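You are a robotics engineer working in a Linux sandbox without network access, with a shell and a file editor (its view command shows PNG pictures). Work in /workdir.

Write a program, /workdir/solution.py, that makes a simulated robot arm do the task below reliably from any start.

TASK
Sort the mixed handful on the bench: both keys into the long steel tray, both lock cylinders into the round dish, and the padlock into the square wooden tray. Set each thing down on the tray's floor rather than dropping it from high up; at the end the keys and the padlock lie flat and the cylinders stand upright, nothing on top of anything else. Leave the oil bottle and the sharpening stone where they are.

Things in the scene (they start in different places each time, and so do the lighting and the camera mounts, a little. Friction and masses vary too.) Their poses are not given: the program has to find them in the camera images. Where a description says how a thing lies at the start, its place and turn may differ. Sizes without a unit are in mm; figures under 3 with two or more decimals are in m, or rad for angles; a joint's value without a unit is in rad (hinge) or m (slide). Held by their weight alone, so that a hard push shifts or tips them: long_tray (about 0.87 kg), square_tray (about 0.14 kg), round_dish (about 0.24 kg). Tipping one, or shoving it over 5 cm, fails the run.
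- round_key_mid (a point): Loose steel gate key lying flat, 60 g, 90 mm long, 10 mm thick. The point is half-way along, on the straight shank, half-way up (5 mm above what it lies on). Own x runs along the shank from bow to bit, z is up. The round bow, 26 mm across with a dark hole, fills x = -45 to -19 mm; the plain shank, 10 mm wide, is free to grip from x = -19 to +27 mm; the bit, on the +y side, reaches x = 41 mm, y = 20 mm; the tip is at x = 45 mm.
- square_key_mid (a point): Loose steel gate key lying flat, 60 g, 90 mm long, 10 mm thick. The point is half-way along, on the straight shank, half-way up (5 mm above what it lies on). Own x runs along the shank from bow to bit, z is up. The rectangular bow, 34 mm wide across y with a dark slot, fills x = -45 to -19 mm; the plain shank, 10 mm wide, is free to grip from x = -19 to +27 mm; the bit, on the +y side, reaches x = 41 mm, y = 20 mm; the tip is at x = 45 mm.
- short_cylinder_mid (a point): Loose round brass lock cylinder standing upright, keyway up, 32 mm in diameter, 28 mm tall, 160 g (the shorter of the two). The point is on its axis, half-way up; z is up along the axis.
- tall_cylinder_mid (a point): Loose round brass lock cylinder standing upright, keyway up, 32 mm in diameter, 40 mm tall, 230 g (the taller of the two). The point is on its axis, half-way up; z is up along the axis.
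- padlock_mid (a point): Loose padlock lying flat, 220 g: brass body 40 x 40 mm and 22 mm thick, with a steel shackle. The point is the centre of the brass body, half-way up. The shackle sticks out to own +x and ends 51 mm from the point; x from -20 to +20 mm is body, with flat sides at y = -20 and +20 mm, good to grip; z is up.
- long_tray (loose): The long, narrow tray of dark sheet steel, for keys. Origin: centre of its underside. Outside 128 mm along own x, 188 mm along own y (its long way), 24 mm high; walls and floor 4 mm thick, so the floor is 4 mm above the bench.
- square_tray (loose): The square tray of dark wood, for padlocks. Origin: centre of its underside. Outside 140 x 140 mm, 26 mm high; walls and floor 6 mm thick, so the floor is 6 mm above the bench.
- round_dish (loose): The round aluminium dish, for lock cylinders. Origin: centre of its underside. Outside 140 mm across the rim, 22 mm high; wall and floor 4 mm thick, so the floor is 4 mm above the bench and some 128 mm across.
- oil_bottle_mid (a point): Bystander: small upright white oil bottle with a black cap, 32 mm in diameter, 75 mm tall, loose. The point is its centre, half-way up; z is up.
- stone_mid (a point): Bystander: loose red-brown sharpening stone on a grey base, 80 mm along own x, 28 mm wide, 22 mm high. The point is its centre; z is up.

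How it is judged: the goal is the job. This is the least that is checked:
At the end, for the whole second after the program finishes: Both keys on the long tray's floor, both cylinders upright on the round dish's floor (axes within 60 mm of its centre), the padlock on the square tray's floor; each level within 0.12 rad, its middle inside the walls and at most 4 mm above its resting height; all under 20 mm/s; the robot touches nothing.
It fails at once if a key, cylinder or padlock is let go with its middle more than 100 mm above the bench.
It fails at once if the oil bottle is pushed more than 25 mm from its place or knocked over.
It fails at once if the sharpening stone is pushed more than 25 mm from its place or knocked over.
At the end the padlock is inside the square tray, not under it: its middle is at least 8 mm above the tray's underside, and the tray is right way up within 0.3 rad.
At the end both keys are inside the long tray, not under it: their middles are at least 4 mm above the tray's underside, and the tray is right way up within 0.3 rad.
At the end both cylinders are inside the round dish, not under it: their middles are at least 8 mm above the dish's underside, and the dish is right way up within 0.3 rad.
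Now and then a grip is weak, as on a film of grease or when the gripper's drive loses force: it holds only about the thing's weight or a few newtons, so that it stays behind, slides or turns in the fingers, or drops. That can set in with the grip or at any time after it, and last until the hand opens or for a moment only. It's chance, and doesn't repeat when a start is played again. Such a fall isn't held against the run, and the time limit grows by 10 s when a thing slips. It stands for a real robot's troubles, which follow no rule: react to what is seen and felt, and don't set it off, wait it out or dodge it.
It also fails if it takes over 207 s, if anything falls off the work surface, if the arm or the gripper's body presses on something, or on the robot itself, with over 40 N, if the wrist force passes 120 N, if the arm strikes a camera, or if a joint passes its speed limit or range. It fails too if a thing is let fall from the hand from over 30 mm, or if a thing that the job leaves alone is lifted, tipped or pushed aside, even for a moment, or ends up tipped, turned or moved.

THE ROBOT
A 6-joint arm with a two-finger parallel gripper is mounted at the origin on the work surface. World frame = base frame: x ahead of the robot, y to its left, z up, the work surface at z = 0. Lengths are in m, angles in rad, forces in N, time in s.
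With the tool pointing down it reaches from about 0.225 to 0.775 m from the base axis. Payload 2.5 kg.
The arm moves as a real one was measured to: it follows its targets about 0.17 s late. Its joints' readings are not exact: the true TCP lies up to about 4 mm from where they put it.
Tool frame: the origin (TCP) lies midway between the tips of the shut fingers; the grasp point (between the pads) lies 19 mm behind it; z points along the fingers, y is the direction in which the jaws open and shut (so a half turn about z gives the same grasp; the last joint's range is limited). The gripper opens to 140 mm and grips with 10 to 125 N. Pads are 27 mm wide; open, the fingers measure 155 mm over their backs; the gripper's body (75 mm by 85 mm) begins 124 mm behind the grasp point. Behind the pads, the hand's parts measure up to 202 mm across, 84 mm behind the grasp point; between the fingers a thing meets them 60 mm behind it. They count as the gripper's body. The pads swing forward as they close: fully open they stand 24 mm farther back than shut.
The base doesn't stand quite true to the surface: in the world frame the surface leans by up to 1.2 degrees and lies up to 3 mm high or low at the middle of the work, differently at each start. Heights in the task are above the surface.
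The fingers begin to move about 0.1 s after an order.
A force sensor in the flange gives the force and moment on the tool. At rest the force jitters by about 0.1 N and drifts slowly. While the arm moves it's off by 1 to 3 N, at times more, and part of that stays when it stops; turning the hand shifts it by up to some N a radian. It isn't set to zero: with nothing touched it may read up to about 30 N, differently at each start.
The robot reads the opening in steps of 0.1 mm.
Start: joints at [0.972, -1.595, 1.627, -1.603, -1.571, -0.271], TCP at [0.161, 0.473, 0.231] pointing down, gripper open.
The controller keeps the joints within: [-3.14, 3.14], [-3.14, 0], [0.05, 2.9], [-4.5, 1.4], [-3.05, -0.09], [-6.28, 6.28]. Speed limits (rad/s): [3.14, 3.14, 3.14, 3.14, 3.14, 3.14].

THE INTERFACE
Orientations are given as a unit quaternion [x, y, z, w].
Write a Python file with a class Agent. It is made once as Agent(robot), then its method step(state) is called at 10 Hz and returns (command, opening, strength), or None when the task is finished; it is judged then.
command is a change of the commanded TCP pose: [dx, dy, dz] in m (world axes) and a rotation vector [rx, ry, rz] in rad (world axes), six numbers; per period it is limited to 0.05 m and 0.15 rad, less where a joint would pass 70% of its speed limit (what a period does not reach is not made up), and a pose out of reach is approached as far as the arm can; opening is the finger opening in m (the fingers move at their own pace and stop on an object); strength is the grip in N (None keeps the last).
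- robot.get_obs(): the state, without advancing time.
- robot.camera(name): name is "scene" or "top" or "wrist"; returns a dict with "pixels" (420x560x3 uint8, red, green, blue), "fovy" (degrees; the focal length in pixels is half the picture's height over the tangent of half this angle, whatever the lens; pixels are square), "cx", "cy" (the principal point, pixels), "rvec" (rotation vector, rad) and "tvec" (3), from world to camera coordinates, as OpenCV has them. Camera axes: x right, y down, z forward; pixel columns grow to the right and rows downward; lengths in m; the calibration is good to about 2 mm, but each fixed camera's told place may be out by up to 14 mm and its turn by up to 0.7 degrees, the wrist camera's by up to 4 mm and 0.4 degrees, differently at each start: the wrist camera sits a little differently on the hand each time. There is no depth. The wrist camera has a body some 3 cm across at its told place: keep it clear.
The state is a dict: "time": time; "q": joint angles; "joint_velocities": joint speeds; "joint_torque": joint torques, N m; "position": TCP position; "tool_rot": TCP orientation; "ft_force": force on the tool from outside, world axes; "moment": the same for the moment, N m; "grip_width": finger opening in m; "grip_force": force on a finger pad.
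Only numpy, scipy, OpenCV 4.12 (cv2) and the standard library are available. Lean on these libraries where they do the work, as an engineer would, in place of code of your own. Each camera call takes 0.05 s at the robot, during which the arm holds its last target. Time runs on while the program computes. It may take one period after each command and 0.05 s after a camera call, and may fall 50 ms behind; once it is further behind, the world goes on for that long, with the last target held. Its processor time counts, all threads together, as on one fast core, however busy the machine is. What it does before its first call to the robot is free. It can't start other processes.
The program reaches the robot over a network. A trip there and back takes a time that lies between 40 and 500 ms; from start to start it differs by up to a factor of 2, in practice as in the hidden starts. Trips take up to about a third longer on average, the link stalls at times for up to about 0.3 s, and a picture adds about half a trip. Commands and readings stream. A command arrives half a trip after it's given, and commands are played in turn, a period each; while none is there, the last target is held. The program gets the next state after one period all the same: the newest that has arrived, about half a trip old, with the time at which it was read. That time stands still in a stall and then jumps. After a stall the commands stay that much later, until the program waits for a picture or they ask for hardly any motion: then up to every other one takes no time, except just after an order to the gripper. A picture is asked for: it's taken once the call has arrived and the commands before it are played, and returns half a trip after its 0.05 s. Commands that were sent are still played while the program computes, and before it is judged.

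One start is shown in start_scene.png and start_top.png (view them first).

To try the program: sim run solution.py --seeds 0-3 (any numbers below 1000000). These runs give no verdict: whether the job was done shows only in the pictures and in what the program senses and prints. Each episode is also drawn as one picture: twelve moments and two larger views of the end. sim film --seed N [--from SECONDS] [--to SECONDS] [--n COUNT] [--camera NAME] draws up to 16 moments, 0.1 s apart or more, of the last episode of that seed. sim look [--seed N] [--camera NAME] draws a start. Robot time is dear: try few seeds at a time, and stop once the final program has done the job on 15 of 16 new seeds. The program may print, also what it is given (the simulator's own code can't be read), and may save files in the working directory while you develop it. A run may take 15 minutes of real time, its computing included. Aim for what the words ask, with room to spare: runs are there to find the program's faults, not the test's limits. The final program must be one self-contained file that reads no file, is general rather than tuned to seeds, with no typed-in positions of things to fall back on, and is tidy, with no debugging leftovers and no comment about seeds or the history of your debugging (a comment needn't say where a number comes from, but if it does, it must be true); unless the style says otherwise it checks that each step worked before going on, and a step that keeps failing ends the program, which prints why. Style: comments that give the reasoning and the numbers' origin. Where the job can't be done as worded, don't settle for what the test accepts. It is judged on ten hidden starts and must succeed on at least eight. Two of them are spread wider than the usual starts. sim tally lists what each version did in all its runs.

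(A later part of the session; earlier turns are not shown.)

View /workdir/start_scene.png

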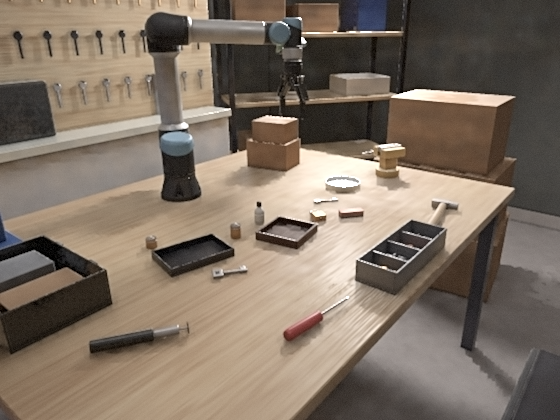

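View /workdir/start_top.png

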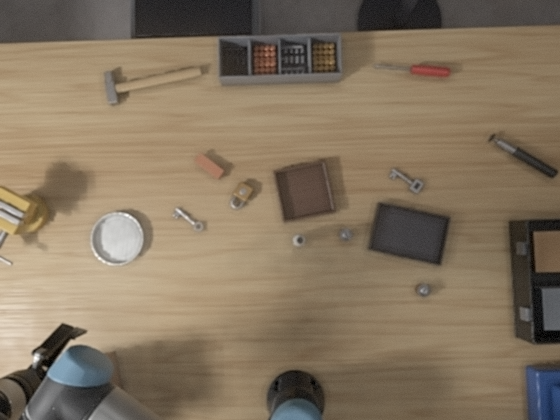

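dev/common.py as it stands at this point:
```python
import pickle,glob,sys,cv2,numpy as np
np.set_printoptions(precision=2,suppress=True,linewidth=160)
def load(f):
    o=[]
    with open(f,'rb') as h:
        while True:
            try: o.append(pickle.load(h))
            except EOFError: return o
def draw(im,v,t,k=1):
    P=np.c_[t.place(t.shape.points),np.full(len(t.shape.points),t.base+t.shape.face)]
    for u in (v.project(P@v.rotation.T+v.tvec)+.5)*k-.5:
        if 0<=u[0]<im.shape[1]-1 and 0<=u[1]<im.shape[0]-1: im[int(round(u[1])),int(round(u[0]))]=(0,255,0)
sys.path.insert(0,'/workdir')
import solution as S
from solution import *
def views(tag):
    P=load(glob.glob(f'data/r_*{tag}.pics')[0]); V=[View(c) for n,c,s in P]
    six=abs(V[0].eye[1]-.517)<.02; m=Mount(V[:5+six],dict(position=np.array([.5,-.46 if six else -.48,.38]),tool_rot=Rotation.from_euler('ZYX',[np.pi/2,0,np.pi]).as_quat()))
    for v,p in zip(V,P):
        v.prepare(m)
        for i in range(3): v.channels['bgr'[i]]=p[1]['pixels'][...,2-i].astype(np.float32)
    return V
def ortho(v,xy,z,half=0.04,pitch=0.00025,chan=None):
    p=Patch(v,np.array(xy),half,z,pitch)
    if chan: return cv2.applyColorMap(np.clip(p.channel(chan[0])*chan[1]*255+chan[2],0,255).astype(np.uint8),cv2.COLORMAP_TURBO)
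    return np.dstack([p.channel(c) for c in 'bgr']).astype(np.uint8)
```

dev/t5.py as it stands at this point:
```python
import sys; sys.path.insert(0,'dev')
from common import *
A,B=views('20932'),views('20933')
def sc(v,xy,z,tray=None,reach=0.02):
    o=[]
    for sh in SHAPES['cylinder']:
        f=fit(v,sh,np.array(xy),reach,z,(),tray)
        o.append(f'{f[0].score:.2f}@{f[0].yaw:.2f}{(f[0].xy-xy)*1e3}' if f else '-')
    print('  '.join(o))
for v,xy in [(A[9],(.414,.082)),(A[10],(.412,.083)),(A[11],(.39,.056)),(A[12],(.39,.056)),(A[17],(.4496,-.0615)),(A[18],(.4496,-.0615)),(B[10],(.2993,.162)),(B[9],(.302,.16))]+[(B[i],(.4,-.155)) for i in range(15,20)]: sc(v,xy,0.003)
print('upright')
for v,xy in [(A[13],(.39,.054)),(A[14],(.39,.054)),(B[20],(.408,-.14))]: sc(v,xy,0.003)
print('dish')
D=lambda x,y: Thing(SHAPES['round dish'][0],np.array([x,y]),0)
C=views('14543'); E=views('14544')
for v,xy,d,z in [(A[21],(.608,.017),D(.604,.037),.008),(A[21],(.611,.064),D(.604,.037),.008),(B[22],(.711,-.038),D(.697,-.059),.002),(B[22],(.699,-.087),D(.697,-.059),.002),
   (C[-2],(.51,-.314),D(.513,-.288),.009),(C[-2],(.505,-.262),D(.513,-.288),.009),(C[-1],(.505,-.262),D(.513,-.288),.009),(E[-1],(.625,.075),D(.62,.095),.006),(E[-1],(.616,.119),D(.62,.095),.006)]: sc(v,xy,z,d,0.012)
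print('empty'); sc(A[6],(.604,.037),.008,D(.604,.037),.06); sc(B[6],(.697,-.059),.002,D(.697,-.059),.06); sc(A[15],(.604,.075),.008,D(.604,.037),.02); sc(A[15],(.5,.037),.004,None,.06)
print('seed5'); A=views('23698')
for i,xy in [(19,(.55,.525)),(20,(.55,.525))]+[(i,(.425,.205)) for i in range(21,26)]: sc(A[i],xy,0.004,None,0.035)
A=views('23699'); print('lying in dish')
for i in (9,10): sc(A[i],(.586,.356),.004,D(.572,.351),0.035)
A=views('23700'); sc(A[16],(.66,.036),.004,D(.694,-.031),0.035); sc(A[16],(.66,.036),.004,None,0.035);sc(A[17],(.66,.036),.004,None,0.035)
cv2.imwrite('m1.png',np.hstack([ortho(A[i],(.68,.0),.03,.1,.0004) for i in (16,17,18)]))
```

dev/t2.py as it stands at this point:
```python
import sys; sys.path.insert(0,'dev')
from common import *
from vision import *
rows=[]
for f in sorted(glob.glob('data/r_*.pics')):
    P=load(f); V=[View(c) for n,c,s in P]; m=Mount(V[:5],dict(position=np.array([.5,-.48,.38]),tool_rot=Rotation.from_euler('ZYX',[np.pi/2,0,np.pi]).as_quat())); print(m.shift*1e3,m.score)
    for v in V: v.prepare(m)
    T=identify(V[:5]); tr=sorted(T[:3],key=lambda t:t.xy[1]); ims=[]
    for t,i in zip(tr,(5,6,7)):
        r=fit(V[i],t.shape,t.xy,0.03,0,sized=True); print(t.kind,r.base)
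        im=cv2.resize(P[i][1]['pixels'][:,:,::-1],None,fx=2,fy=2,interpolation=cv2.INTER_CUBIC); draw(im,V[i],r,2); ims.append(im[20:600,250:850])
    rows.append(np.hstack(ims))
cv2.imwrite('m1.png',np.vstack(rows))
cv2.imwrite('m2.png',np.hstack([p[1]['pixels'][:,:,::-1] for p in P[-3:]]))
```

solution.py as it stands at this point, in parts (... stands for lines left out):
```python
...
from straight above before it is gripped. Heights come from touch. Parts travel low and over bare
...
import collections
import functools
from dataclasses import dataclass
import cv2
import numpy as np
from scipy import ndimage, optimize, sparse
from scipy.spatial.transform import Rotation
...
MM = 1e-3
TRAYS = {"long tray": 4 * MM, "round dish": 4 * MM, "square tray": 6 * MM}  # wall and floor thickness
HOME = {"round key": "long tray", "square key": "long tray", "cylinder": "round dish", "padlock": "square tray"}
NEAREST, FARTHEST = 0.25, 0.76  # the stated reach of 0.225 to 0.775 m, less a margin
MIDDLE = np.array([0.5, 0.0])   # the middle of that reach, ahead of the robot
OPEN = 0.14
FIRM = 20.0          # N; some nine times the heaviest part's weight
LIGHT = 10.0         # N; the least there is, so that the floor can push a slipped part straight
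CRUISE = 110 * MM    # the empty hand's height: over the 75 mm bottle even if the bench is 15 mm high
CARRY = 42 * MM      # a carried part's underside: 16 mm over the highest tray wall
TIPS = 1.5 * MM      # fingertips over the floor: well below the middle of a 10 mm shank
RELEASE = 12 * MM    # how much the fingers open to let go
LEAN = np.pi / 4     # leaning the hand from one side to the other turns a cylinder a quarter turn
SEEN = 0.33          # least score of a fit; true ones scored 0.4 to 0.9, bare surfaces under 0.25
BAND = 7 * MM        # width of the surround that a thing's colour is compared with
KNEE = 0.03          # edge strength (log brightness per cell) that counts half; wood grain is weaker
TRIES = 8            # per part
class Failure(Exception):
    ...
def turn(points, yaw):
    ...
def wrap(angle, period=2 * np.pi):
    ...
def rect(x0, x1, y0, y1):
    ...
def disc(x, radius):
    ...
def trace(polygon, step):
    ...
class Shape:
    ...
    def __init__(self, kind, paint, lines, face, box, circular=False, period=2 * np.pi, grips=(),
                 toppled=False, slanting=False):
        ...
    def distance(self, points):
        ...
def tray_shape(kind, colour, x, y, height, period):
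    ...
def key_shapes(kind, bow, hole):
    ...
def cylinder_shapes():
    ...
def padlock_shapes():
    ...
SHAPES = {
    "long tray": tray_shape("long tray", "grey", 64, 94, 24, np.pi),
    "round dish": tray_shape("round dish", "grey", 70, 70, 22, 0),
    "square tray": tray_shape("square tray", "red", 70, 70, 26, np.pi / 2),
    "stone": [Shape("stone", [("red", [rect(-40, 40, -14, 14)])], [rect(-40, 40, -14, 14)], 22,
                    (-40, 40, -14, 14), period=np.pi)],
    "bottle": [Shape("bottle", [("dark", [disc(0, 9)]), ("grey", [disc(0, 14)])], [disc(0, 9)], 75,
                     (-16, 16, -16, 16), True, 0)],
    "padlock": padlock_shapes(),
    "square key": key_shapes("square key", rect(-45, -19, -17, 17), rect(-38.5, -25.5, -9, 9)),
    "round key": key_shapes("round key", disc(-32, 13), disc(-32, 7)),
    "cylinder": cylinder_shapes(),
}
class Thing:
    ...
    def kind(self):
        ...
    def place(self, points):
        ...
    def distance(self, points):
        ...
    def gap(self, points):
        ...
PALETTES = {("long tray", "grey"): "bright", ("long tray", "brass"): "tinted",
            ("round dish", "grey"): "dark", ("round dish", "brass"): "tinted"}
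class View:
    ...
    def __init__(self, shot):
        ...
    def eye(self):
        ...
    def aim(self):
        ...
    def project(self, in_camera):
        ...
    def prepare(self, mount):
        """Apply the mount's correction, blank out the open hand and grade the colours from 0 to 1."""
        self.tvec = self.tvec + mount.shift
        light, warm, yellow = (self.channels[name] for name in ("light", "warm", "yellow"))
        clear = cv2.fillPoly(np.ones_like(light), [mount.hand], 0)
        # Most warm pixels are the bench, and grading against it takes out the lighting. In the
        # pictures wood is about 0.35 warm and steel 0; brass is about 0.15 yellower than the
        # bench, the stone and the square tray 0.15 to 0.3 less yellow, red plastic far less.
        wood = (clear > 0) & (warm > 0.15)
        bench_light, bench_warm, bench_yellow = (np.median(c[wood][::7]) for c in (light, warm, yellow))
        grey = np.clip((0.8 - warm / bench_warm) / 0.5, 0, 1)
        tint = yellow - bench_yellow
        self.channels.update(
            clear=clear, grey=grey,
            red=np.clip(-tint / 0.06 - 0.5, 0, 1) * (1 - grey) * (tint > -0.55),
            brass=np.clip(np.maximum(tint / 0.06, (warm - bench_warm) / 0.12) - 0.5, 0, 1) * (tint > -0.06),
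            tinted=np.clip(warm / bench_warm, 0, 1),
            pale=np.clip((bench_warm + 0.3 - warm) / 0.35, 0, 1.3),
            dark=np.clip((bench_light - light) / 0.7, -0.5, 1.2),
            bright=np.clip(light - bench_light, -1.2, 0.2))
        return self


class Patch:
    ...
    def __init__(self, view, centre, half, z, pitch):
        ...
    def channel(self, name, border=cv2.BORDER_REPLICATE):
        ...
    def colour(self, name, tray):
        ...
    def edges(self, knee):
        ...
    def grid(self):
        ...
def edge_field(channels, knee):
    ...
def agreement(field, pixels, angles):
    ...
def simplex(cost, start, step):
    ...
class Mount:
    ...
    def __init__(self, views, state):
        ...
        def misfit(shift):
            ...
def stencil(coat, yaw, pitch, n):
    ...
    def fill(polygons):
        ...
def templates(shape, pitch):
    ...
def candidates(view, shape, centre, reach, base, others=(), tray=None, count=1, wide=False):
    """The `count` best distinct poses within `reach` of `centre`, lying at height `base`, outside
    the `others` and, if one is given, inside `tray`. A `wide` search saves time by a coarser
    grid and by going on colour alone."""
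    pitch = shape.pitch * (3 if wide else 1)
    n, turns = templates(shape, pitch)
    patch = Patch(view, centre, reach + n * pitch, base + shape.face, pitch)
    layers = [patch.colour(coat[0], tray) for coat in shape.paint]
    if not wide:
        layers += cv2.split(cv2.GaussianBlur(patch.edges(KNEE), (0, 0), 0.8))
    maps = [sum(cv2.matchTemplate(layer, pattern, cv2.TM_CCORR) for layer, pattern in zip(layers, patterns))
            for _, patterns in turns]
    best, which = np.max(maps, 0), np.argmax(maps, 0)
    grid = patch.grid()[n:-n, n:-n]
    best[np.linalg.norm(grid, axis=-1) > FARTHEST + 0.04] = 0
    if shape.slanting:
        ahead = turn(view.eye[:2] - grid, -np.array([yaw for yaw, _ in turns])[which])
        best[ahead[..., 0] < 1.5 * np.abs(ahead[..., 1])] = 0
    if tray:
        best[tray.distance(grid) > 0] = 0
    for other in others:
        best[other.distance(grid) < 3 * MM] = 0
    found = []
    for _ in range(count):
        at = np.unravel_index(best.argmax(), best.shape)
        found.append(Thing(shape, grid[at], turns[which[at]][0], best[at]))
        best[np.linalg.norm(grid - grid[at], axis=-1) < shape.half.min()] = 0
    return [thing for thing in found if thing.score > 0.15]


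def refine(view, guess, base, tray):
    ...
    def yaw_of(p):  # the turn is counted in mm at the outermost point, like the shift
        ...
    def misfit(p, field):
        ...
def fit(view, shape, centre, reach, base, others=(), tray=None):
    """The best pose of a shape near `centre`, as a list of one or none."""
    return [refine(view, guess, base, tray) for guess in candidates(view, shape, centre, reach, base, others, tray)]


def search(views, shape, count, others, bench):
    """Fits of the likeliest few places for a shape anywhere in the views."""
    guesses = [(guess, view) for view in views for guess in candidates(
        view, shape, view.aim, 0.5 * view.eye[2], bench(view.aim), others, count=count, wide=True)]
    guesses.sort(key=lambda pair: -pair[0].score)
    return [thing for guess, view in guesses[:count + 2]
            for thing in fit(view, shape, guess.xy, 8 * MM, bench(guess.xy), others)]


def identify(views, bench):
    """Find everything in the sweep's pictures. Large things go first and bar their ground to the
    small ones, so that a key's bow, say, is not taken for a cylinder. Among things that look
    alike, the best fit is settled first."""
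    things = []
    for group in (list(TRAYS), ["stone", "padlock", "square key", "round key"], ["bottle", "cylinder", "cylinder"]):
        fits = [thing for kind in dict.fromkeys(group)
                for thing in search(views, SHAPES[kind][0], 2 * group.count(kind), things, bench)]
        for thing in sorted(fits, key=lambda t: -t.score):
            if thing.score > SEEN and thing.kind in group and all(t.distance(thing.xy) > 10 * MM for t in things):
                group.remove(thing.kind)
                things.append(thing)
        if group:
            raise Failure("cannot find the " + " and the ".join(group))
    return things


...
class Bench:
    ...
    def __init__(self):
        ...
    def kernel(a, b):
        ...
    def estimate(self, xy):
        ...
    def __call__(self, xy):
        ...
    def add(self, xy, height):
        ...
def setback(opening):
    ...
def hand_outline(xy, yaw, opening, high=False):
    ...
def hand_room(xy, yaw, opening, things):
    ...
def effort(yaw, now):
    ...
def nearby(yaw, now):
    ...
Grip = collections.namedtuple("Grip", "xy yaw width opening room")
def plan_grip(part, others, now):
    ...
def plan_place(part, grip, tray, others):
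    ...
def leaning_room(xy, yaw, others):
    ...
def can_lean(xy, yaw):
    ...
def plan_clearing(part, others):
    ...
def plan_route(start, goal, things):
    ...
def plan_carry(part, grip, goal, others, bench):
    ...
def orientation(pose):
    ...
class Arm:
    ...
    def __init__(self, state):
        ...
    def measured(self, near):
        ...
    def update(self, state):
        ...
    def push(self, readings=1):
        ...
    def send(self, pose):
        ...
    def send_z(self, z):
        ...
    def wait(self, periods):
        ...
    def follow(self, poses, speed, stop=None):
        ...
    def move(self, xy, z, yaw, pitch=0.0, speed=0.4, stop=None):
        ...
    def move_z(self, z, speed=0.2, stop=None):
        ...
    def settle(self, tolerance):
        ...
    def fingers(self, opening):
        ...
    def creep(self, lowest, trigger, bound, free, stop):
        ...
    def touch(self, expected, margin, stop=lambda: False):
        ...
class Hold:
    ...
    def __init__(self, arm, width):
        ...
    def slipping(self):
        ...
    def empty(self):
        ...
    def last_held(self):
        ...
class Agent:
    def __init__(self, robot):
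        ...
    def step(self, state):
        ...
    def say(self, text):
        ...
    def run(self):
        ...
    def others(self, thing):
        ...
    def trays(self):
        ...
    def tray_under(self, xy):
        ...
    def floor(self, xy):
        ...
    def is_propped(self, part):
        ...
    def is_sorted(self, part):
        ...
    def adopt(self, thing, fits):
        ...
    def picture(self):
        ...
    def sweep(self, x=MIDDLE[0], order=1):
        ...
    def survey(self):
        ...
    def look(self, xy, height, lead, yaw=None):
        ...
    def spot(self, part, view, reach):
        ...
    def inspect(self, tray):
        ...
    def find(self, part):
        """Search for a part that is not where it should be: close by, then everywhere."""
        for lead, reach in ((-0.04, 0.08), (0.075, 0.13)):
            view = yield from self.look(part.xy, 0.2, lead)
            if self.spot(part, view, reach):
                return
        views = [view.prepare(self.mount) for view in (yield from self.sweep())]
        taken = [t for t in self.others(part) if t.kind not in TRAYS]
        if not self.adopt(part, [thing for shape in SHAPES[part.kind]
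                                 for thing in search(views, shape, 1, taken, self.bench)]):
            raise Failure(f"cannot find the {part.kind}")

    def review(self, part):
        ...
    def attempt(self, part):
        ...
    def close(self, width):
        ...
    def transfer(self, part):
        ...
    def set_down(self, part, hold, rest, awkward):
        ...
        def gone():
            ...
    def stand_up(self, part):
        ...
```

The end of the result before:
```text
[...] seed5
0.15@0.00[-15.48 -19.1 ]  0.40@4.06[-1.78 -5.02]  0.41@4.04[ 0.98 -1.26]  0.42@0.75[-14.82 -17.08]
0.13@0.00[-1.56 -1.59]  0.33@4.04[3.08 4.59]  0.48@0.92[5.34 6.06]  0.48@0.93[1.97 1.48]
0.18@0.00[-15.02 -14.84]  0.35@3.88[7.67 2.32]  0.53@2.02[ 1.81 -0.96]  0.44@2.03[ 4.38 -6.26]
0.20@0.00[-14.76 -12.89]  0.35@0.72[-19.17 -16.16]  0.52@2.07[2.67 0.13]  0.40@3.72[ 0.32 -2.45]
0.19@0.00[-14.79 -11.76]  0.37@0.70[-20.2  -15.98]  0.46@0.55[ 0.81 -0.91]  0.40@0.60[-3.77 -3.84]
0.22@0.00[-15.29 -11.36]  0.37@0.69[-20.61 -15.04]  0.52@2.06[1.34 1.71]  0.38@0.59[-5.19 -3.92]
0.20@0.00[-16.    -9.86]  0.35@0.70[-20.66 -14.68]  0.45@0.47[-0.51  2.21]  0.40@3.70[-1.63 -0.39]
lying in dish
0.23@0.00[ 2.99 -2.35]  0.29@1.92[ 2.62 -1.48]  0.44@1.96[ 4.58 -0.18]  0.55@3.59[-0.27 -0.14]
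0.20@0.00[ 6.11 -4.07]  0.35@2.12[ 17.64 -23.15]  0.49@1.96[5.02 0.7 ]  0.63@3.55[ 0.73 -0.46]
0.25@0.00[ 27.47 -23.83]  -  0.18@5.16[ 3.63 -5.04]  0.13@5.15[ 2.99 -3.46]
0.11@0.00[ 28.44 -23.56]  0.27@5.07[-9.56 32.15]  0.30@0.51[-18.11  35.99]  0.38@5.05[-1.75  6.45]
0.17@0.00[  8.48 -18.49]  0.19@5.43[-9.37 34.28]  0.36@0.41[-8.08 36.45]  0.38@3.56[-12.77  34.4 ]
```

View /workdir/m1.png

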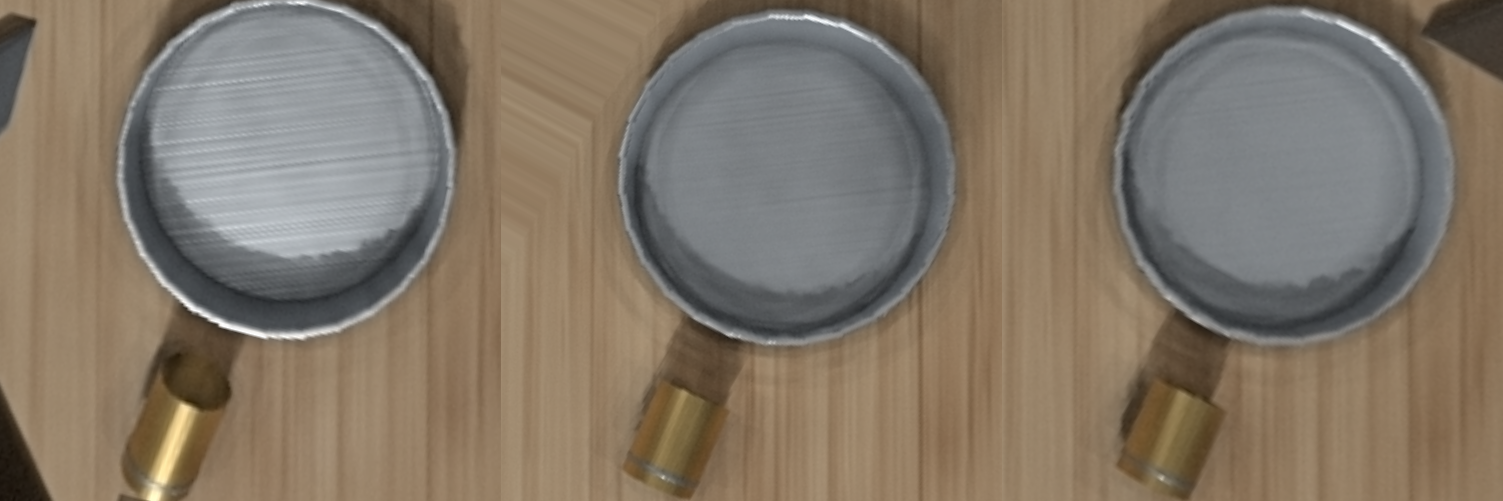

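```bash
cd /workdir; python3 - <<'E'
s=open('solution.py').read()
def rep(a,b):
    global s
    assert s.count(a)==1,(a,s.count(a)); s=s.replace(a,b)
rep('''    """The best pose of a shape near `centre`, as a list of one or none."""
    return [refine(view, guess, base, tray) for guess in candidates(view, shape, centre, reach, base, others, tray)]
''','''    """Fits of a shape at its likeliest place near `centre`. A lying cylinder is nearly square,
    and only the fine fit tells its quarter turns apart."""
    return [refine(view, Thing(shape, guess.xy, guess.yaw + quarter * np.pi / 2), base, tray)
            for guess in candidates(view, shape, centre, reach, base, others, tray)
            for quarter in range(4 if shape.toppled else 1)]
''')
rep("best[tray.distance(grid) > 0] = 0","best[tray.distance(grid) > -10 * MM] = 0")
open('solution.py','w').write(s)
E
sed -i 's/f=fit(v,sh,np.array(xy),reach,z,(),tray)/f=sorted(fit(v,sh,np.array(xy),reach,z,(),tray),key=lambda t:-t.score)/' dev/t5.py; python3 dev/t5.py | sed -n '1,13p;30,50p'
cat solution.py dev/log.py > dev/run.py; sim run dev/run.py --seeds 10-13
```

```text
0.17@0.00[-0.22  2.89]  0.29@1.95[  4.68 -20.28]  0.49@4.88[0.06 0.69]  0.44@4.90[-0.87  6.59]
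0.15@0.00[2.05 4.93]  0.25@0.00[-1.98 -0.44]  0.62@4.87[3.1  0.71]  0.52@4.86[2.27 6.65]
0.17@0.00[5.5  2.08]  0.28@1.79[ 4.04 -9.67]  0.51@3.40[ 1.66 -0.97]  0.43@1.76[ 2.43 -6.6 ]
0.16@0.00[ 3.24 -4.85]  0.27@0.70[-2.63 -7.  ]  0.58@1.87[ 1.6  -0.79]  0.53@1.81[ 2.51 -6.57]
0.12@0.00[5.17 3.96]  0.26@1.58[ 3.8  -3.92]  0.35@4.54[-2.75 -8.79]  0.49@4.58[-1.98 -2.98]
0.12@0.00[-0.46 -3.2 ]  0.30@1.60[-1.31 -6.82]  0.48@4.56[-0.59 -7.7 ]  0.63@4.57[ 0.16 -1.7 ]
0.13@0.00[ 1.57 -2.75]  0.31@3.65[6.   3.66]  0.55@2.06[-0.1  0.6]  0.44@2.06[ 2.78 -4.5 ]
0.17@0.00[ 2.41 -2.53]  0.28@4.57[3.25 4.4 ]  0.47@2.06[-2.29  4.52]  0.43@2.04[ 0.34 -0.6 ]
0.14@0.00[4.23 5.  ]  0.29@1.26[-1.32 -7.81]  0.39@5.93[-0.54 -4.42]  0.53@4.37[-2.64 -8.28]
0.14@0.00[ -1.52 -10.41]  0.29@1.24[ -1.54 -10.31]  0.44@5.91[-0.01 -4.71]  0.63@4.35[-1.87 -8.44]
0.13@0.00[-1.29 -5.26]  0.34@5.92[-10.41   4.47]  0.44@5.89[0.23 0.64]  0.62@4.33[-1.7 -3.1]
0.13@0.00[ 0.91 -0.44]  0.20@4.16[ 6.22 12.52]  0.44@5.87[2.59 5.45]  0.63@4.30[0.55 1.78]
0.13@0.00[2.95 4.27]  0.25@4.18[ 8.84 18.04]  0.43@5.87[ 4.91 10.16]  0.63@4.30[2.82 6.47]
0.15@0.00[33.47 39.41]  -  0.09@4.91[ 28.1  -37.69]  -
0.12@0.00[-17.49  18.56]  0.21@1.93[-16.99  18.94]  -  0.08@4.80[ -2.94 -21.72]
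0.15@0.00[52.46 -5.43]  -  0.16@0.19[-22.38 -43.26]  0.16@0.18[-28.5  -43.32]
seed5
0.15@0.00[-15.48 -19.1 ]  0.40@4.06[-1.78 -5.02]  0.41@4.04[ 0.98 -1.26]  0.42@0.75[-14.82 -17.08]
0.13@0.00[-1.56 -1.59]  0.33@4.04[3.08 4.59]  0.48@0.92[5.34 6.06]  0.48@0.93[1.97 1.48]
0.18@0.00[-15.02 -14.84]  0.35@3.88[7.67 2.32]  0.53@2.02[ 1.81 -0.96]  0.44@2.03[ 4.38 -6.26]
0.20@0.00[-14.76 -12.89]  0.35@0.72[-19.17 -16.16]  0.52@2.07[2.67 0.13]  0.40@3.72[ 0.32 -2.45]
0.19@0.00[-14.79 -11.76]  0.37@0.70[-20.2  -15.98]  0.53@2.09[1.69 0.79]  0.40@3.73[-0.82 -2.07]
0.22@0.00[-15.29 -11.36]  0.37@0.69[-20.61 -15.04]  0.52@2.06[1.34 1.71]  0.38@0.59[-5.19 -3.92]
0.20@0.00[-16.    -9.86]  0.35@0.70[-20.66 -14.68]  0.52@2.04[1.13 2.46]  0.40@3.70[-1.63 -0.39]
lying in dish
0.23@0.00[ 2.99 -2.35]  0.29@1.92[ 2.62 -1.48]  0.44@1.96[ 4.58 -0.18]  0.55@3.59[-0.27 -0.14]
0.20@0.00[ 6.11 -4.07]  0.35@2.12[ 17.64 -23.15]  0.49@1.96[5.02 0.7 ]  0.63@3.55[ 0.73 -0.46]
0.25@0.00[ 27.47 -23.83]  -  0.11@1.90[ 16.8  -21.47]  -
0.11@0.00[ 28.44 -23.56]  0.27@5.07[-9.56 32.15]  0.30@0.51[-18.11  35.99]  0.38@5.05[-1.75  6.45]
0.17@0.00[  8.48 -18.49]  0.19@5.43[-9.37 34.28]  0.36@3.56[-8.22 36.51]  0.64@8.27[-10.58  40.45]
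seed 10: ran (24.28 s, 2.68 s of it while the program computed)
  peaks (forces smoothed over 0.04 s; joint_speed as a share of its limit): {'wrist_N': 1.8, 'joint_speed': 0.39}
  printed:
    /workdir/data/r_1799223946_31504
     10.6 s  cannot find the round key: looking again from further in, where the glare falls elsewhere
     21.4 s  giving up: cannot find the round key
seed 11: ran (117.9 s, 4.75 s of it while the program computed)
  peaks (forces smoothed over 0.04 s; joint_speed as a share of its limit): {'wrist_N': 34.98, 'joint_speed': 0.53}
  printed:
    /workdir/data/r_1799223946_31507
     38.2 s  the round key is in the long tray
     57.6 s  the padlock is in the square tray
     78.0 s  the cylinder is in the round dish
     97.3 s  the cylinder is in the round dish
    115.5 s  the square key is in the long tray
    115.5 s  all five parts are sorted
seed 12: ran (104.0 s, 5.28 s of it while the program computed)
  peaks (forces smoothed over 0.04 s; joint_speed as a share of its limit): {'wrist_N': 32.52, 'joint_speed': 0.49}
  printed:
    /workdir/data/r_1799223946_31506
     33.0 s  the padlock is in the square tray
     52.0 s  the round key is in the long tray
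     67.7 s  the cylinder is in the round dish
     85.0 s  the cylinder is in the round dish
    101.6 s  the square key is in the long tray
    101.6 s  all five parts are sorted
seed 13: ran (131.96 s, 4.94 s of it while the program computed)
  peaks (forces smoothed over 0.04 s; joint_speed as a share of its limit): {'wrist_N': 34.39, 'joint_speed': 0.39}
  printed:
    /workdir/data/r_1799223946_31505
     39.3 s  the padlock is in the square tray
     57.2 s  the square key is in the long tray
     75.9 s  the cylinder is in the round dish
     92.1 s  the round key is in the long tray
    100.3 s  the cylinder is slipping: setting it down
    109.9 s  the cylinder is slipping: setting it down
    130.2 s  the cylinder is in the round dish
    130.2 s  all five parts are sorted
seed 10 drawn, picture: /workdir/pics/film_29_10.png
seed 11 drawn, picture: /workdir/pics/film_29_11.png
seed 12 drawn, picture: /workdir/pics/film_29_12.png
seed 13 drawn, picture: /workdir/pics/film_29_13.png
4 run
```

```bash
cd /workdir; cat > dev/t6.py <<'E'
import sys; sys.path.insert(0,'dev')
from common import *
V=views('31504'); b=lambda xy:0.
things=[]
for group in (list(TRAYS), ["stone", "padlock", "square key", "round key"]):
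    fits=[t for k in group for t in search(V[:6],SHAPES[k][0],2,things,b)]
    for t in fits: print(t.kind,t.xy,round(t.yaw,2),round(t.score,2))
    for t in sorted(fits,key=lambda t:-t.score):
        if t.kind in group and all(o.distance(t.xy)>.01 for o in things): group.remove(t.kind); things.append(t)
for v in V[:6]: print([(g.xy,round(float(g.score),2)) for g in candidates(v,SHAPES['round key'][0],v.aim,.3,0,things[:3],count=3,wide=True)])
im=[np.dstack([v.channels[c] for c in 'bgr']).astype(np.uint8) for v in V[:6]]
A=views('20932')
cv2.imwrite('m1.png',np.vstack([np.hstack(im[:3]),np.hstack(im[3:])]))
cv2.imwrite('m2.png',np.hstack([ortho(A[11],(.39,.056),.024,chan=c) for c in (None,('warm',1,25),('pale',.7,0),('brass',1,0))]))
print([(round(t.yaw,2),round(t.score,2)) for t in fit(A[11],SHAPES['cylinder'][2],np.array((.39,.056)),.02,.003)])
E
python3 dev/t6.py
```

View /workdir/m1.png

View /workdir/m2.png

```text
long tray [ 0.64 -0.26] 2.96 0.85
long tray [ 0.64 -0.25] 2.96 0.68
long tray [ 0.66 -0.29] 1.4 0.43
long tray [0.66 0.03] 0.06 0.39
round dish [0.67 0.01] 0.0 0.81
round dish [0.67 0.01] 0.0 0.69
round dish [0.66 0.01] 0.0 0.56
round dish [ 0.63 -0.29] 0.0 0.47
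square tray [0.5  0.44] 0.17 0.76
square tray [0.51 0.44] 0.17 0.6
square tray [0.56 0.42] 0.09 0.19
square tray [0.52 0.38] 0.17 0.22
stone [0.4  0.21] 2.04 0.63
stone [0.4  0.21] 2.03 0.54
stone [0.4  0.21] 2.04 0.63
stone [0.4  0.21] 2.03 0.49
padlock [ 0.48 -0.32] 1.38 0.57
padlock [ 0.48 -0.32] 1.39 0.56
padlock [ 0.48 -0.32] 1.4 0.48
padlock [ 0.37 -0.33] 4.17 0.29
square key [0.46 0.08] 3.73 0.69
square key [0.46 0.08] 3.73 0.71
square key [0.46 0.08] 3.69 0.65
square key [0.46 0.08] 3.69 0.61
round key [0.46 0.08] 3.68 0.61
round key [0.46 0.08] 3.76 0.58
round key [0.46 0.08] 3.72 0.55
round key [0.45 0.08] 3.71 0.53
[(array([0.46, 0.08]), 0.55), (array([0.59, 0.25]), 0.52), (array([0.38, 0.35]), 0.31)]
[(array([0.46, 0.08]), 0.55), (array([0.59, 0.25]), 0.53), (array([0.61, 0.3 ]), 0.3)]
[(array([0.46, 0.08]), 0.56), (array([0.59, 0.25]), 0.54), (array([0.58, 0.31]), 0.3)]
[(array([0.46, 0.08]), 0.59), (array([ 0.32, -0.34]), 0.3), (array([ 0.36, -0.39]), 0.3)]
[(array([ 0.4 , -0.62]), 0.36), (array([ 0.32, -0.62]), 0.34), (array([ 0.38, -0.62]), 0.31)]
[(array([ 0.44, -0.64]), 0.46), (array([ 0.44, -0.67]), 0.43), (array([ 0.29, -0.64]), 0.42)]
[(np.float64(3.4), np.float64(0.51)), (np.float64(4.97), np.float64(0.31)), (np.float64(6.53), np.float64(0.28)), (np.float64(8.06), np.float64(0.49))]
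```

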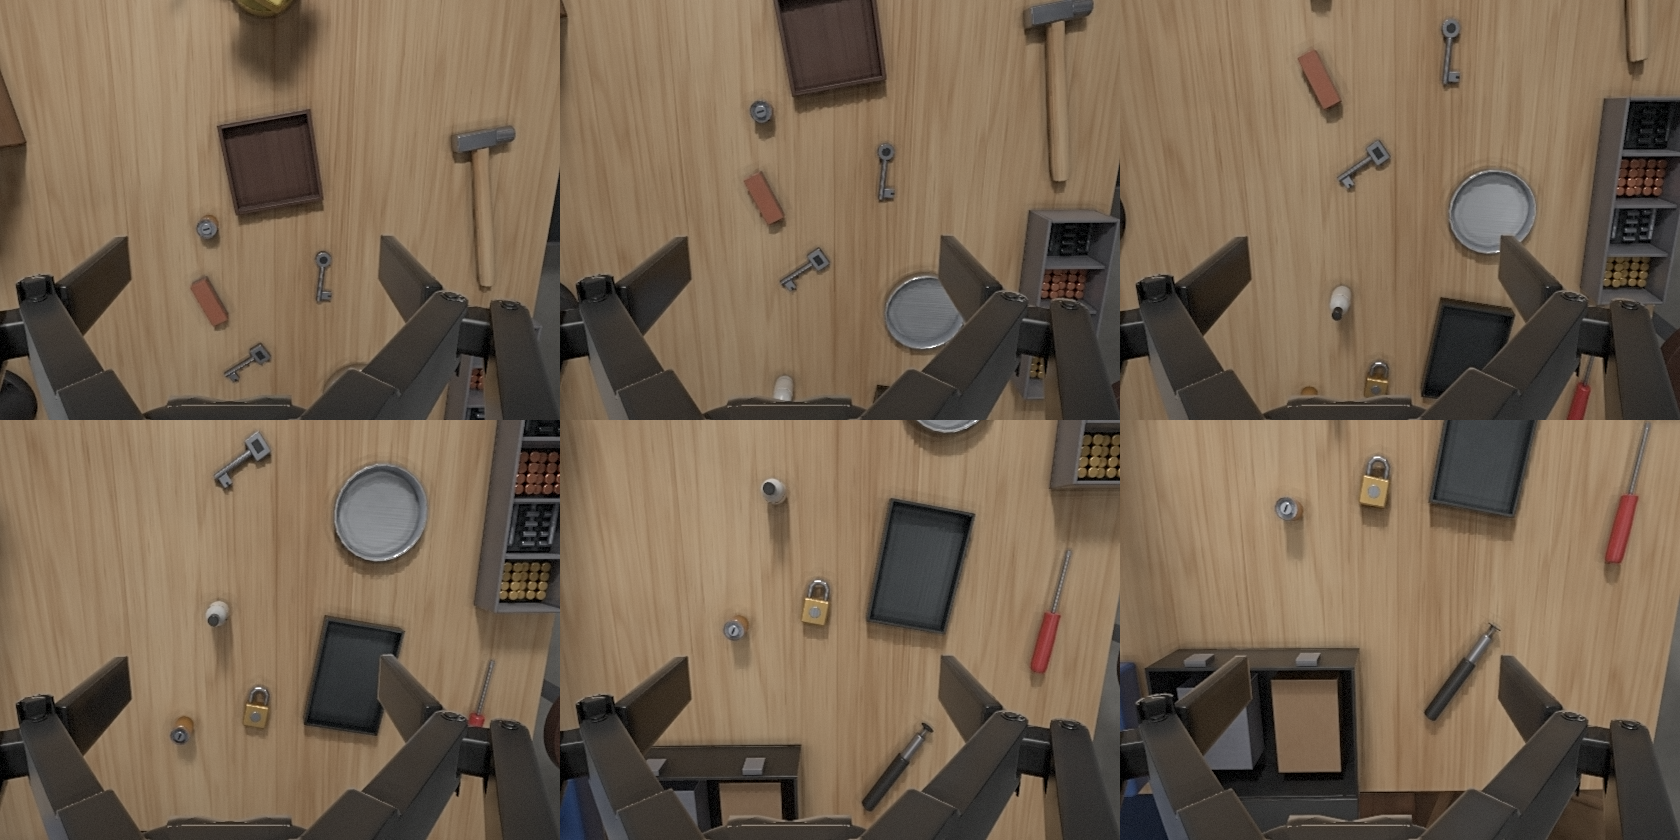

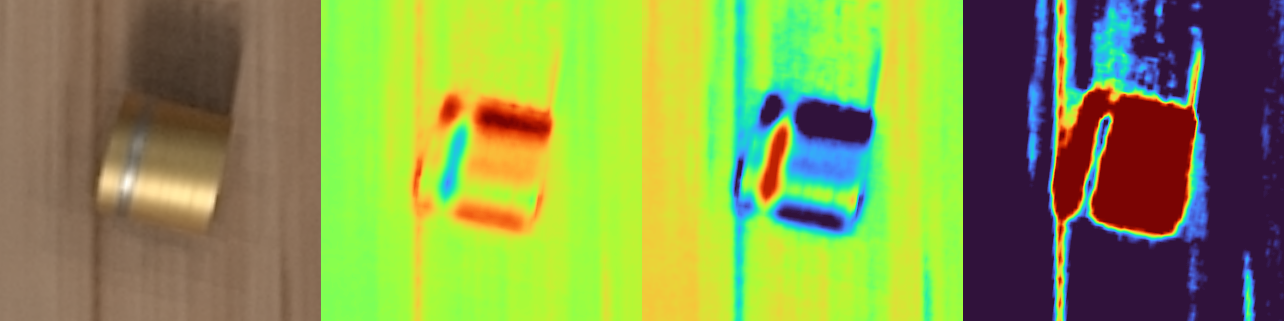

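```bash
cd /workdir; python3 - <<'E'
s=open('solution.py').read()
def rep(a,b):
    global s
    assert s.count(a)==1,(a,s.count(a)); s=s.replace(a,b)
rep('''    guesses.sort(key=lambda pair: -pair[0].score)
    return [thing for guess, view in guesses[:count + 2]
            for thing in fit(view, shape, guess.xy, 8 * MM, bench(guess.xy), others)]
''','''    shortlist = []
    for guess, view in sorted(guesses, key=lambda pair: -pair[0].score):
        if sum(np.linalg.norm(guess.xy - kept.xy) < 0.03 for kept, _ in shortlist) < 2:
            shortlist.append((guess, view))
    return [thing for guess, view in shortlist[:2 * count]
            for thing in fit(view, shape, guess.xy, 8 * MM, bench(guess.xy), others)]
''')
rep('"""Fits of the likeliest few places for a shape anywhere in the views."""','"""Fits of a shape at its `count` likeliest places in the views, from two views of each at most."""')
rep("2 * group.count(kind), things","group.count(kind) + 2, things")
rep("search(views, shape, 1, taken","search(views, shape, 2, taken")
rep("(bench_warm + 0.3 - warm) / 0.35, 0, 1.3)","(bench_warm + 0.13 - warm) / 0.22, 0, 1.5)")
open('solution.py','w').write(s)
E
cat > dev/t7.py <<'E'
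import sys,time; sys.path.insert(0,'dev')
from common import *
for f in sorted(glob.glob('data/r_*.pics'))[-int(sys.argv[1]):]:
    tag=f[:-5].split('_')[-1]; V=views(tag); n=5+(abs(V[0].eye[1]-.517)<.02); t0=time.time()
    try: T=identify(V[:n],lambda xy:0.)
    except Failure as e: print(tag,e); continue
    print(tag,round(time.time()-t0,1),' '.join(f'{t.kind[:3]+t.kind[-3:]}:{t.score:.2f}' for t in sorted(T,key=lambda t:t.kind)))
E
python3 dev/t7.py 16 & 
sed -i "s/o.append(f'{f\[0\].score:.2f}@{f\[0\].yaw:.2f}{(f\[0\].xy-xy)\*1e3}'/o.append(' '.join(f'{g.score:.2f}@{g.yaw%6.283:.2f}' for g in f[:2])+' |'/" dev/t5.py; python3 dev/t5.py > t5.out; wait; cat t5.out; cat data/*31505.txt | tail -22
```

```text
12942 8.3 bottle:0.68 cylder:0.74 cylder:0.74 lonray:0.79 padock:0.55 rouish:0.78 roukey:0.71 squkey:0.69 squray:0.66 stoone:0.63
12940 7.1 bottle:0.69 cylder:0.78 cylder:0.72 lonray:0.84 padock:0.59 rouish:0.81 roukey:0.71 squkey:0.75 squray:0.81 stoone:0.66
14544 7.1 bottle:0.71 cylder:0.78 cylder:0.75 lonray:0.72 padock:0.56 rouish:0.76 roukey:0.63 squkey:0.68 squray:0.78 stoone:0.60
14541 6.5 bottle:0.68 cylder:0.74 cylder:0.74 lonray:0.79 padock:0.55 rouish:0.78 roukey:0.71 squkey:0.69 squray:0.66 stoone:0.63
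14543 6.4 bottle:0.75 cylder:0.76 cylder:0.74 lonray:0.82 padock:0.61 rouish:0.83 roukey:0.71 squkey:0.71 squray:0.79 stoone:0.59
14545 6.8 bottle:0.66 cylder:0.76 cylder:0.73 lonray:0.77 padock:0.60 rouish:0.81 roukey:0.66 squkey:0.65 squray:0.76 stoone:0.63
20932 7.5 bottle:0.69 cylder:0.78 cylder:0.72 lonray:0.84 padock:0.59 rouish:0.81 roukey:0.71 squkey:0.75 squray:0.81 stoone:0.66
20933 7.0 bottle:0.68 cylder:0.74 cylder:0.74 lonray:0.79 padock:0.55 rouish:0.78 roukey:0.71 squkey:0.69 squray:0.66 stoone:0.63
23697 6.8 bottle:0.64 cylder:0.74 cylder:0.72 lonray:0.81 padock:0.59 rouish:0.81 roukey:0.69 squkey:0.71 squray:0.77 stoone:0.57
23699 6.1 bottle:0.80 cylder:0.74 cylder:0.72 lonray:0.83 padock:0.63 rouish:0.80 roukey:0.71 squkey:0.70 squray:0.82 stoone:0.63
23700 4.8 bottle:0.81 cylder:0.75 cylder:0.71 lonray:0.82 padock:0.60 rouish:0.80 roukey:0.72 squkey:0.67 squray:0.79 stoone:0.61
23698 4.9 bottle:0.75 cylder:0.77 cylder:0.75 lonray:0.82 padock:0.55 rouish:0.79 roukey:0.67 squkey:0.67 squray:0.79 stoone:0.63
31504 5.5 bottle:0.75 cylder:0.76 cylder:0.75 lonray:0.85 padock:0.57 rouish:0.81 roukey:0.70 squkey:0.71 squray:0.76 stoone:0.63
31505 6.2 bottle:0.74 cylder:0.75 cylder:0.73 lonray:0.81 padock:0.56 rouish:0.79 roukey:0.71 squkey:0.74 squray:0.77 stoone:0.61
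31506 6.3 bottle:0.78 cylder:0.76 cylder:0.69 lonray:0.82 padock:0.57 rouish:0.78 roukey:0.70 squkey:0.73 squray:0.81 stoone:0.62
31507 6.4 bottle:0.68 cylder:0.77 cylder:0.76 lonray:0.81 padock:0.63 rouish:0.80 roukey:0.69 squkey:0.72 squray:0.74 stoone:0.65
0.17@0.00 |  0.29@1.95 |  0.51@4.89 0.33@0.18 |  0.46@4.90 0.38@1.76 |
0.15@0.00 |  0.25@0.00 |  0.65@4.87 0.35@3.28 |  0.54@4.86 0.31@1.73 |
0.17@0.00 |  0.28@1.79 |  0.56@3.40 0.48@1.78 |  0.48@3.44 0.34@4.94 |
0.16@0.00 |  0.27@0.70 |  0.61@1.86 0.33@0.21 |  0.56@1.81 0.34@4.92 |
0.12@0.00 |  0.26@1.58 |  0.37@4.54 0.22@6.08 |  0.50@4.58 0.31@3.08 |
0.12@0.00 |  0.30@1.60 |  0.51@4.56 0.24@2.96 |  0.67@4.57 0.34@1.44 |
0.13@0.00 |  0.31@3.65 |  0.58@2.06 0.41@0.47 |  0.47@2.06 0.27@5.16 |
0.17@0.00 |  0.28@4.57 |  0.48@2.06 0.32@0.48 |  0.44@2.05 0.31@3.59 |
0.14@0.00 |  0.29@1.26 |  0.42@2.77 0.41@5.92 |  0.54@4.37 0.34@1.22 |
0.14@0.00 |  0.29@1.24 |  0.45@2.77 0.44@5.91 |  0.65@4.35 0.37@1.21 |
0.13@0.00 |  0.34@5.92 |  0.45@5.89 0.45@2.75 |  0.65@4.33 0.36@1.19 |
0.13@0.00 |  0.20@4.16 |  0.45@5.88 0.45@2.74 |  0.65@4.30 0.37@1.16 |
0.13@0.00 |  0.25@4.18 |  0.50@4.32 0.26@2.73 |  0.65@4.30 0.36@1.16 |
upright
0.79@0.00 |  0.54@2.12 |  0.17@4.82 0.12@1.82 |  0.17@4.98 0.07@1.83 |
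0.84@0.00 |  0.43@2.65 |  0.25@4.98 0.23@3.43 |  0.25@1.82 0.08@4.95 |
0.77@0.00 |  0.63@4.17 |  0.33@1.19 0.18@4.34 |  0.29@0.93 0.10@4.07 |
dish
0.31@0.00 |  0.58@1.38 |  0.27@4.09 0.23@0.84 |  0.20@1.34 0.18@4.50 |
0.33@0.00 |  0.50@1.26 |  0.16@1.30 0.13@2.76 |  0.17@1.07 0.14@4.21 |
0.29@0.00 |  0.50@4.01 |  0.27@0.61 0.24@3.76 |  0.23@4.43 0.22@2.87 |
0.36@0.00 |  0.45@3.63 |  0.17@3.71 0.13@2.19 |  0.17@3.69 0.17@0.58 |
0.39@0.00 |  0.52@1.39 |  0.24@4.57 0.14@6.07 |  0.20@1.95 0.17@0.55 |
0.35@0.00 |  0.41@1.23 |  0.13@1.29 0.12@2.79 |  0.16@4.87 0.12@1.64 |
0.32@0.00 |  0.27@1.24 |  0.15@1.57 0.14@4.66 |  0.17@1.65 0.17@4.71 |
0.27@0.00 |  0.54@1.93 |  0.23@3.21 0.21@4.84 |  0.24@1.77 0.20@3.25 |
0.30@0.00 |  0.45@1.93 |  0.15@1.93 0.09@3.48 |  0.15@2.00 0.10@5.14 |
empty
0.16@0.00 |  -  0.10@1.82 0.02@4.91 |  0.09@3.01 0.07@4.59 |
0.15@0.00 |  -  0.09@3.59 -0.03@0.48 |  -
0.12@0.00 |  0.21@1.93 |  -  0.09@4.82 0.01@1.67 |
0.15@0.00 |  -  0.23@5.97 0.05@2.89 |  0.20@5.94 0.04@2.77 |
seed5
0.15@0.00 |  0.40@4.06 |  0.39@4.04 0.21@2.44 |  0.39@4.00 0.30@0.97 |
0.13@0.00 |  0.33@4.04 |  0.46@0.92 0.31@2.53 |  0.47@0.93 0.32@4.06 |
0.18@0.00 |  0.35@3.88 |  0.53@2.02 0.43@0.47 |  0.44@2.03 0.36@5.15 |
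0.20@0.00 |  0.35@0.72 |  0.52@2.07 0.43@0.52 |  0.37@0.61 0.37@3.72 |
0.19@0.00 |  0.37@0.70 |  0.54@2.08 0.44@0.51 |  0.38@0.60 0.37@3.73 |
0.22@0.00 |  0.37@0.69 |  0.52@2.06 0.43@0.46 |  0.36@3.77 0.36@0.59 |
0.20@0.00 |  0.35@0.70 |  0.53@2.04 0.43@0.47 |  0.37@0.57 0.36@3.76 |
lying in dish
0.23@0.00 |  0.29@1.92 |  0.28@1.98 0.23@5.10 |  0.60@3.59 0.28@0.43 |
0.20@0.00 |  0.35@2.12 |  0.50@3.57 0.35@1.99 |  0.69@3.55 0.32@0.40 |
0.25@0.00 |  -  0.11@1.90 0.08@5.04 |  -
0.11@0.00 |  0.27@5.07 |  0.27@3.56 0.27@0.45 |  0.40@5.06 0.32@0.41 |
0.17@0.00 |  0.19@5.43 |  0.40@3.56 0.39@0.41 |  0.67@1.99 0.35@3.56 |
 75.9    >> the cylinder is in the round dish
 78.1    pic 15 saw round key [ 457.   -105.19] moved [-5.44 -0.44] yaw 5.60 scores 0:0.75 1:0.64
 82.4    bench at [ 0.46 -0.11] 0.2 (pred 0.5 margin 2.0)
 89.1    bench at [ 0.65 -0.23] -1.8 (pred -1.6 margin 1.8)
 92.1    pic 16 saw long tray [ 641.64 -267.53] moved [-0.02 -0.12] yaw 3.02 scores 0:0.86
 92.1    pic 16 saw round key [ 647.72 -232.35] moved [ 1.67 -0.67] yaw 0.40 scores 0:0.74 1:0.58 0:0.39 1:0.34
 92.1    pic 16 saw square key [ 643.77 -299.86] moved [ 0.02 -0.06] yaw 0.40 scores 0:0.71 1:0.60 0:0.37 1:0.34
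 92.1    >> the round key is in the long tray
 95.1    pic 17 saw cylinder [ 417.23 -304.  ] moved [-5.   -0.46] yaw 0.00 scores 0:0.81 1:0.24 2:0.21 2:0.19 3:0.19
 99.2    bench at [ 0.42 -0.3 ] 0.1 (pred -0.3 margin 2.5)
100.3    >> the cylinder is slipping: setting it down
104.8    pic 18 saw cylinder [ 417.81 -305.21] moved [ 0.58 -1.2 ] yaw 0.00 scores 0:0.82 1:0.36 2:0.20 3:0.18 2:0.18
108.7    bench at [ 0.42 -0.31] 0.1 (pred -0.0 margin 1.8)
109.9    >> the cylinder is slipping: setting it down
114.1    pic 19 saw cylinder [ 418.66 -306.2 ] moved [ 0.86 -0.99] yaw 0.00 scores 0:0.82 1:0.36 2:0.20 3:0.19 2:0.17
117.8    bench at [ 0.42 -0.31] 0.1 (pred -0.0 margin 1.6)
127.4    bench at [0.65 0.08] -0.1 (pred -0.1 margin 1.9)
130.2    pic 20 saw round dish [630.34  81.88] moved [-0.09  0.08] yaw 0.00 scores 0:0.82
130.2    pic 20 saw cylinder [657.52  81.72] moved [ 3.08 -0.08] yaw -0.00 scores 1:0.45 0:0.34 2:0.30 1:0.29 0:0.28
130.2    pic 20 saw cylinder [606.03  81.15] moved [-0.25  0.22] yaw 0.06 scores 1:0.53 1:0.43 0:0.34 0:0.34 2:0.30
130.2    >> the cylinder is in the round dish
130.2    >> all five parts are sorted
```

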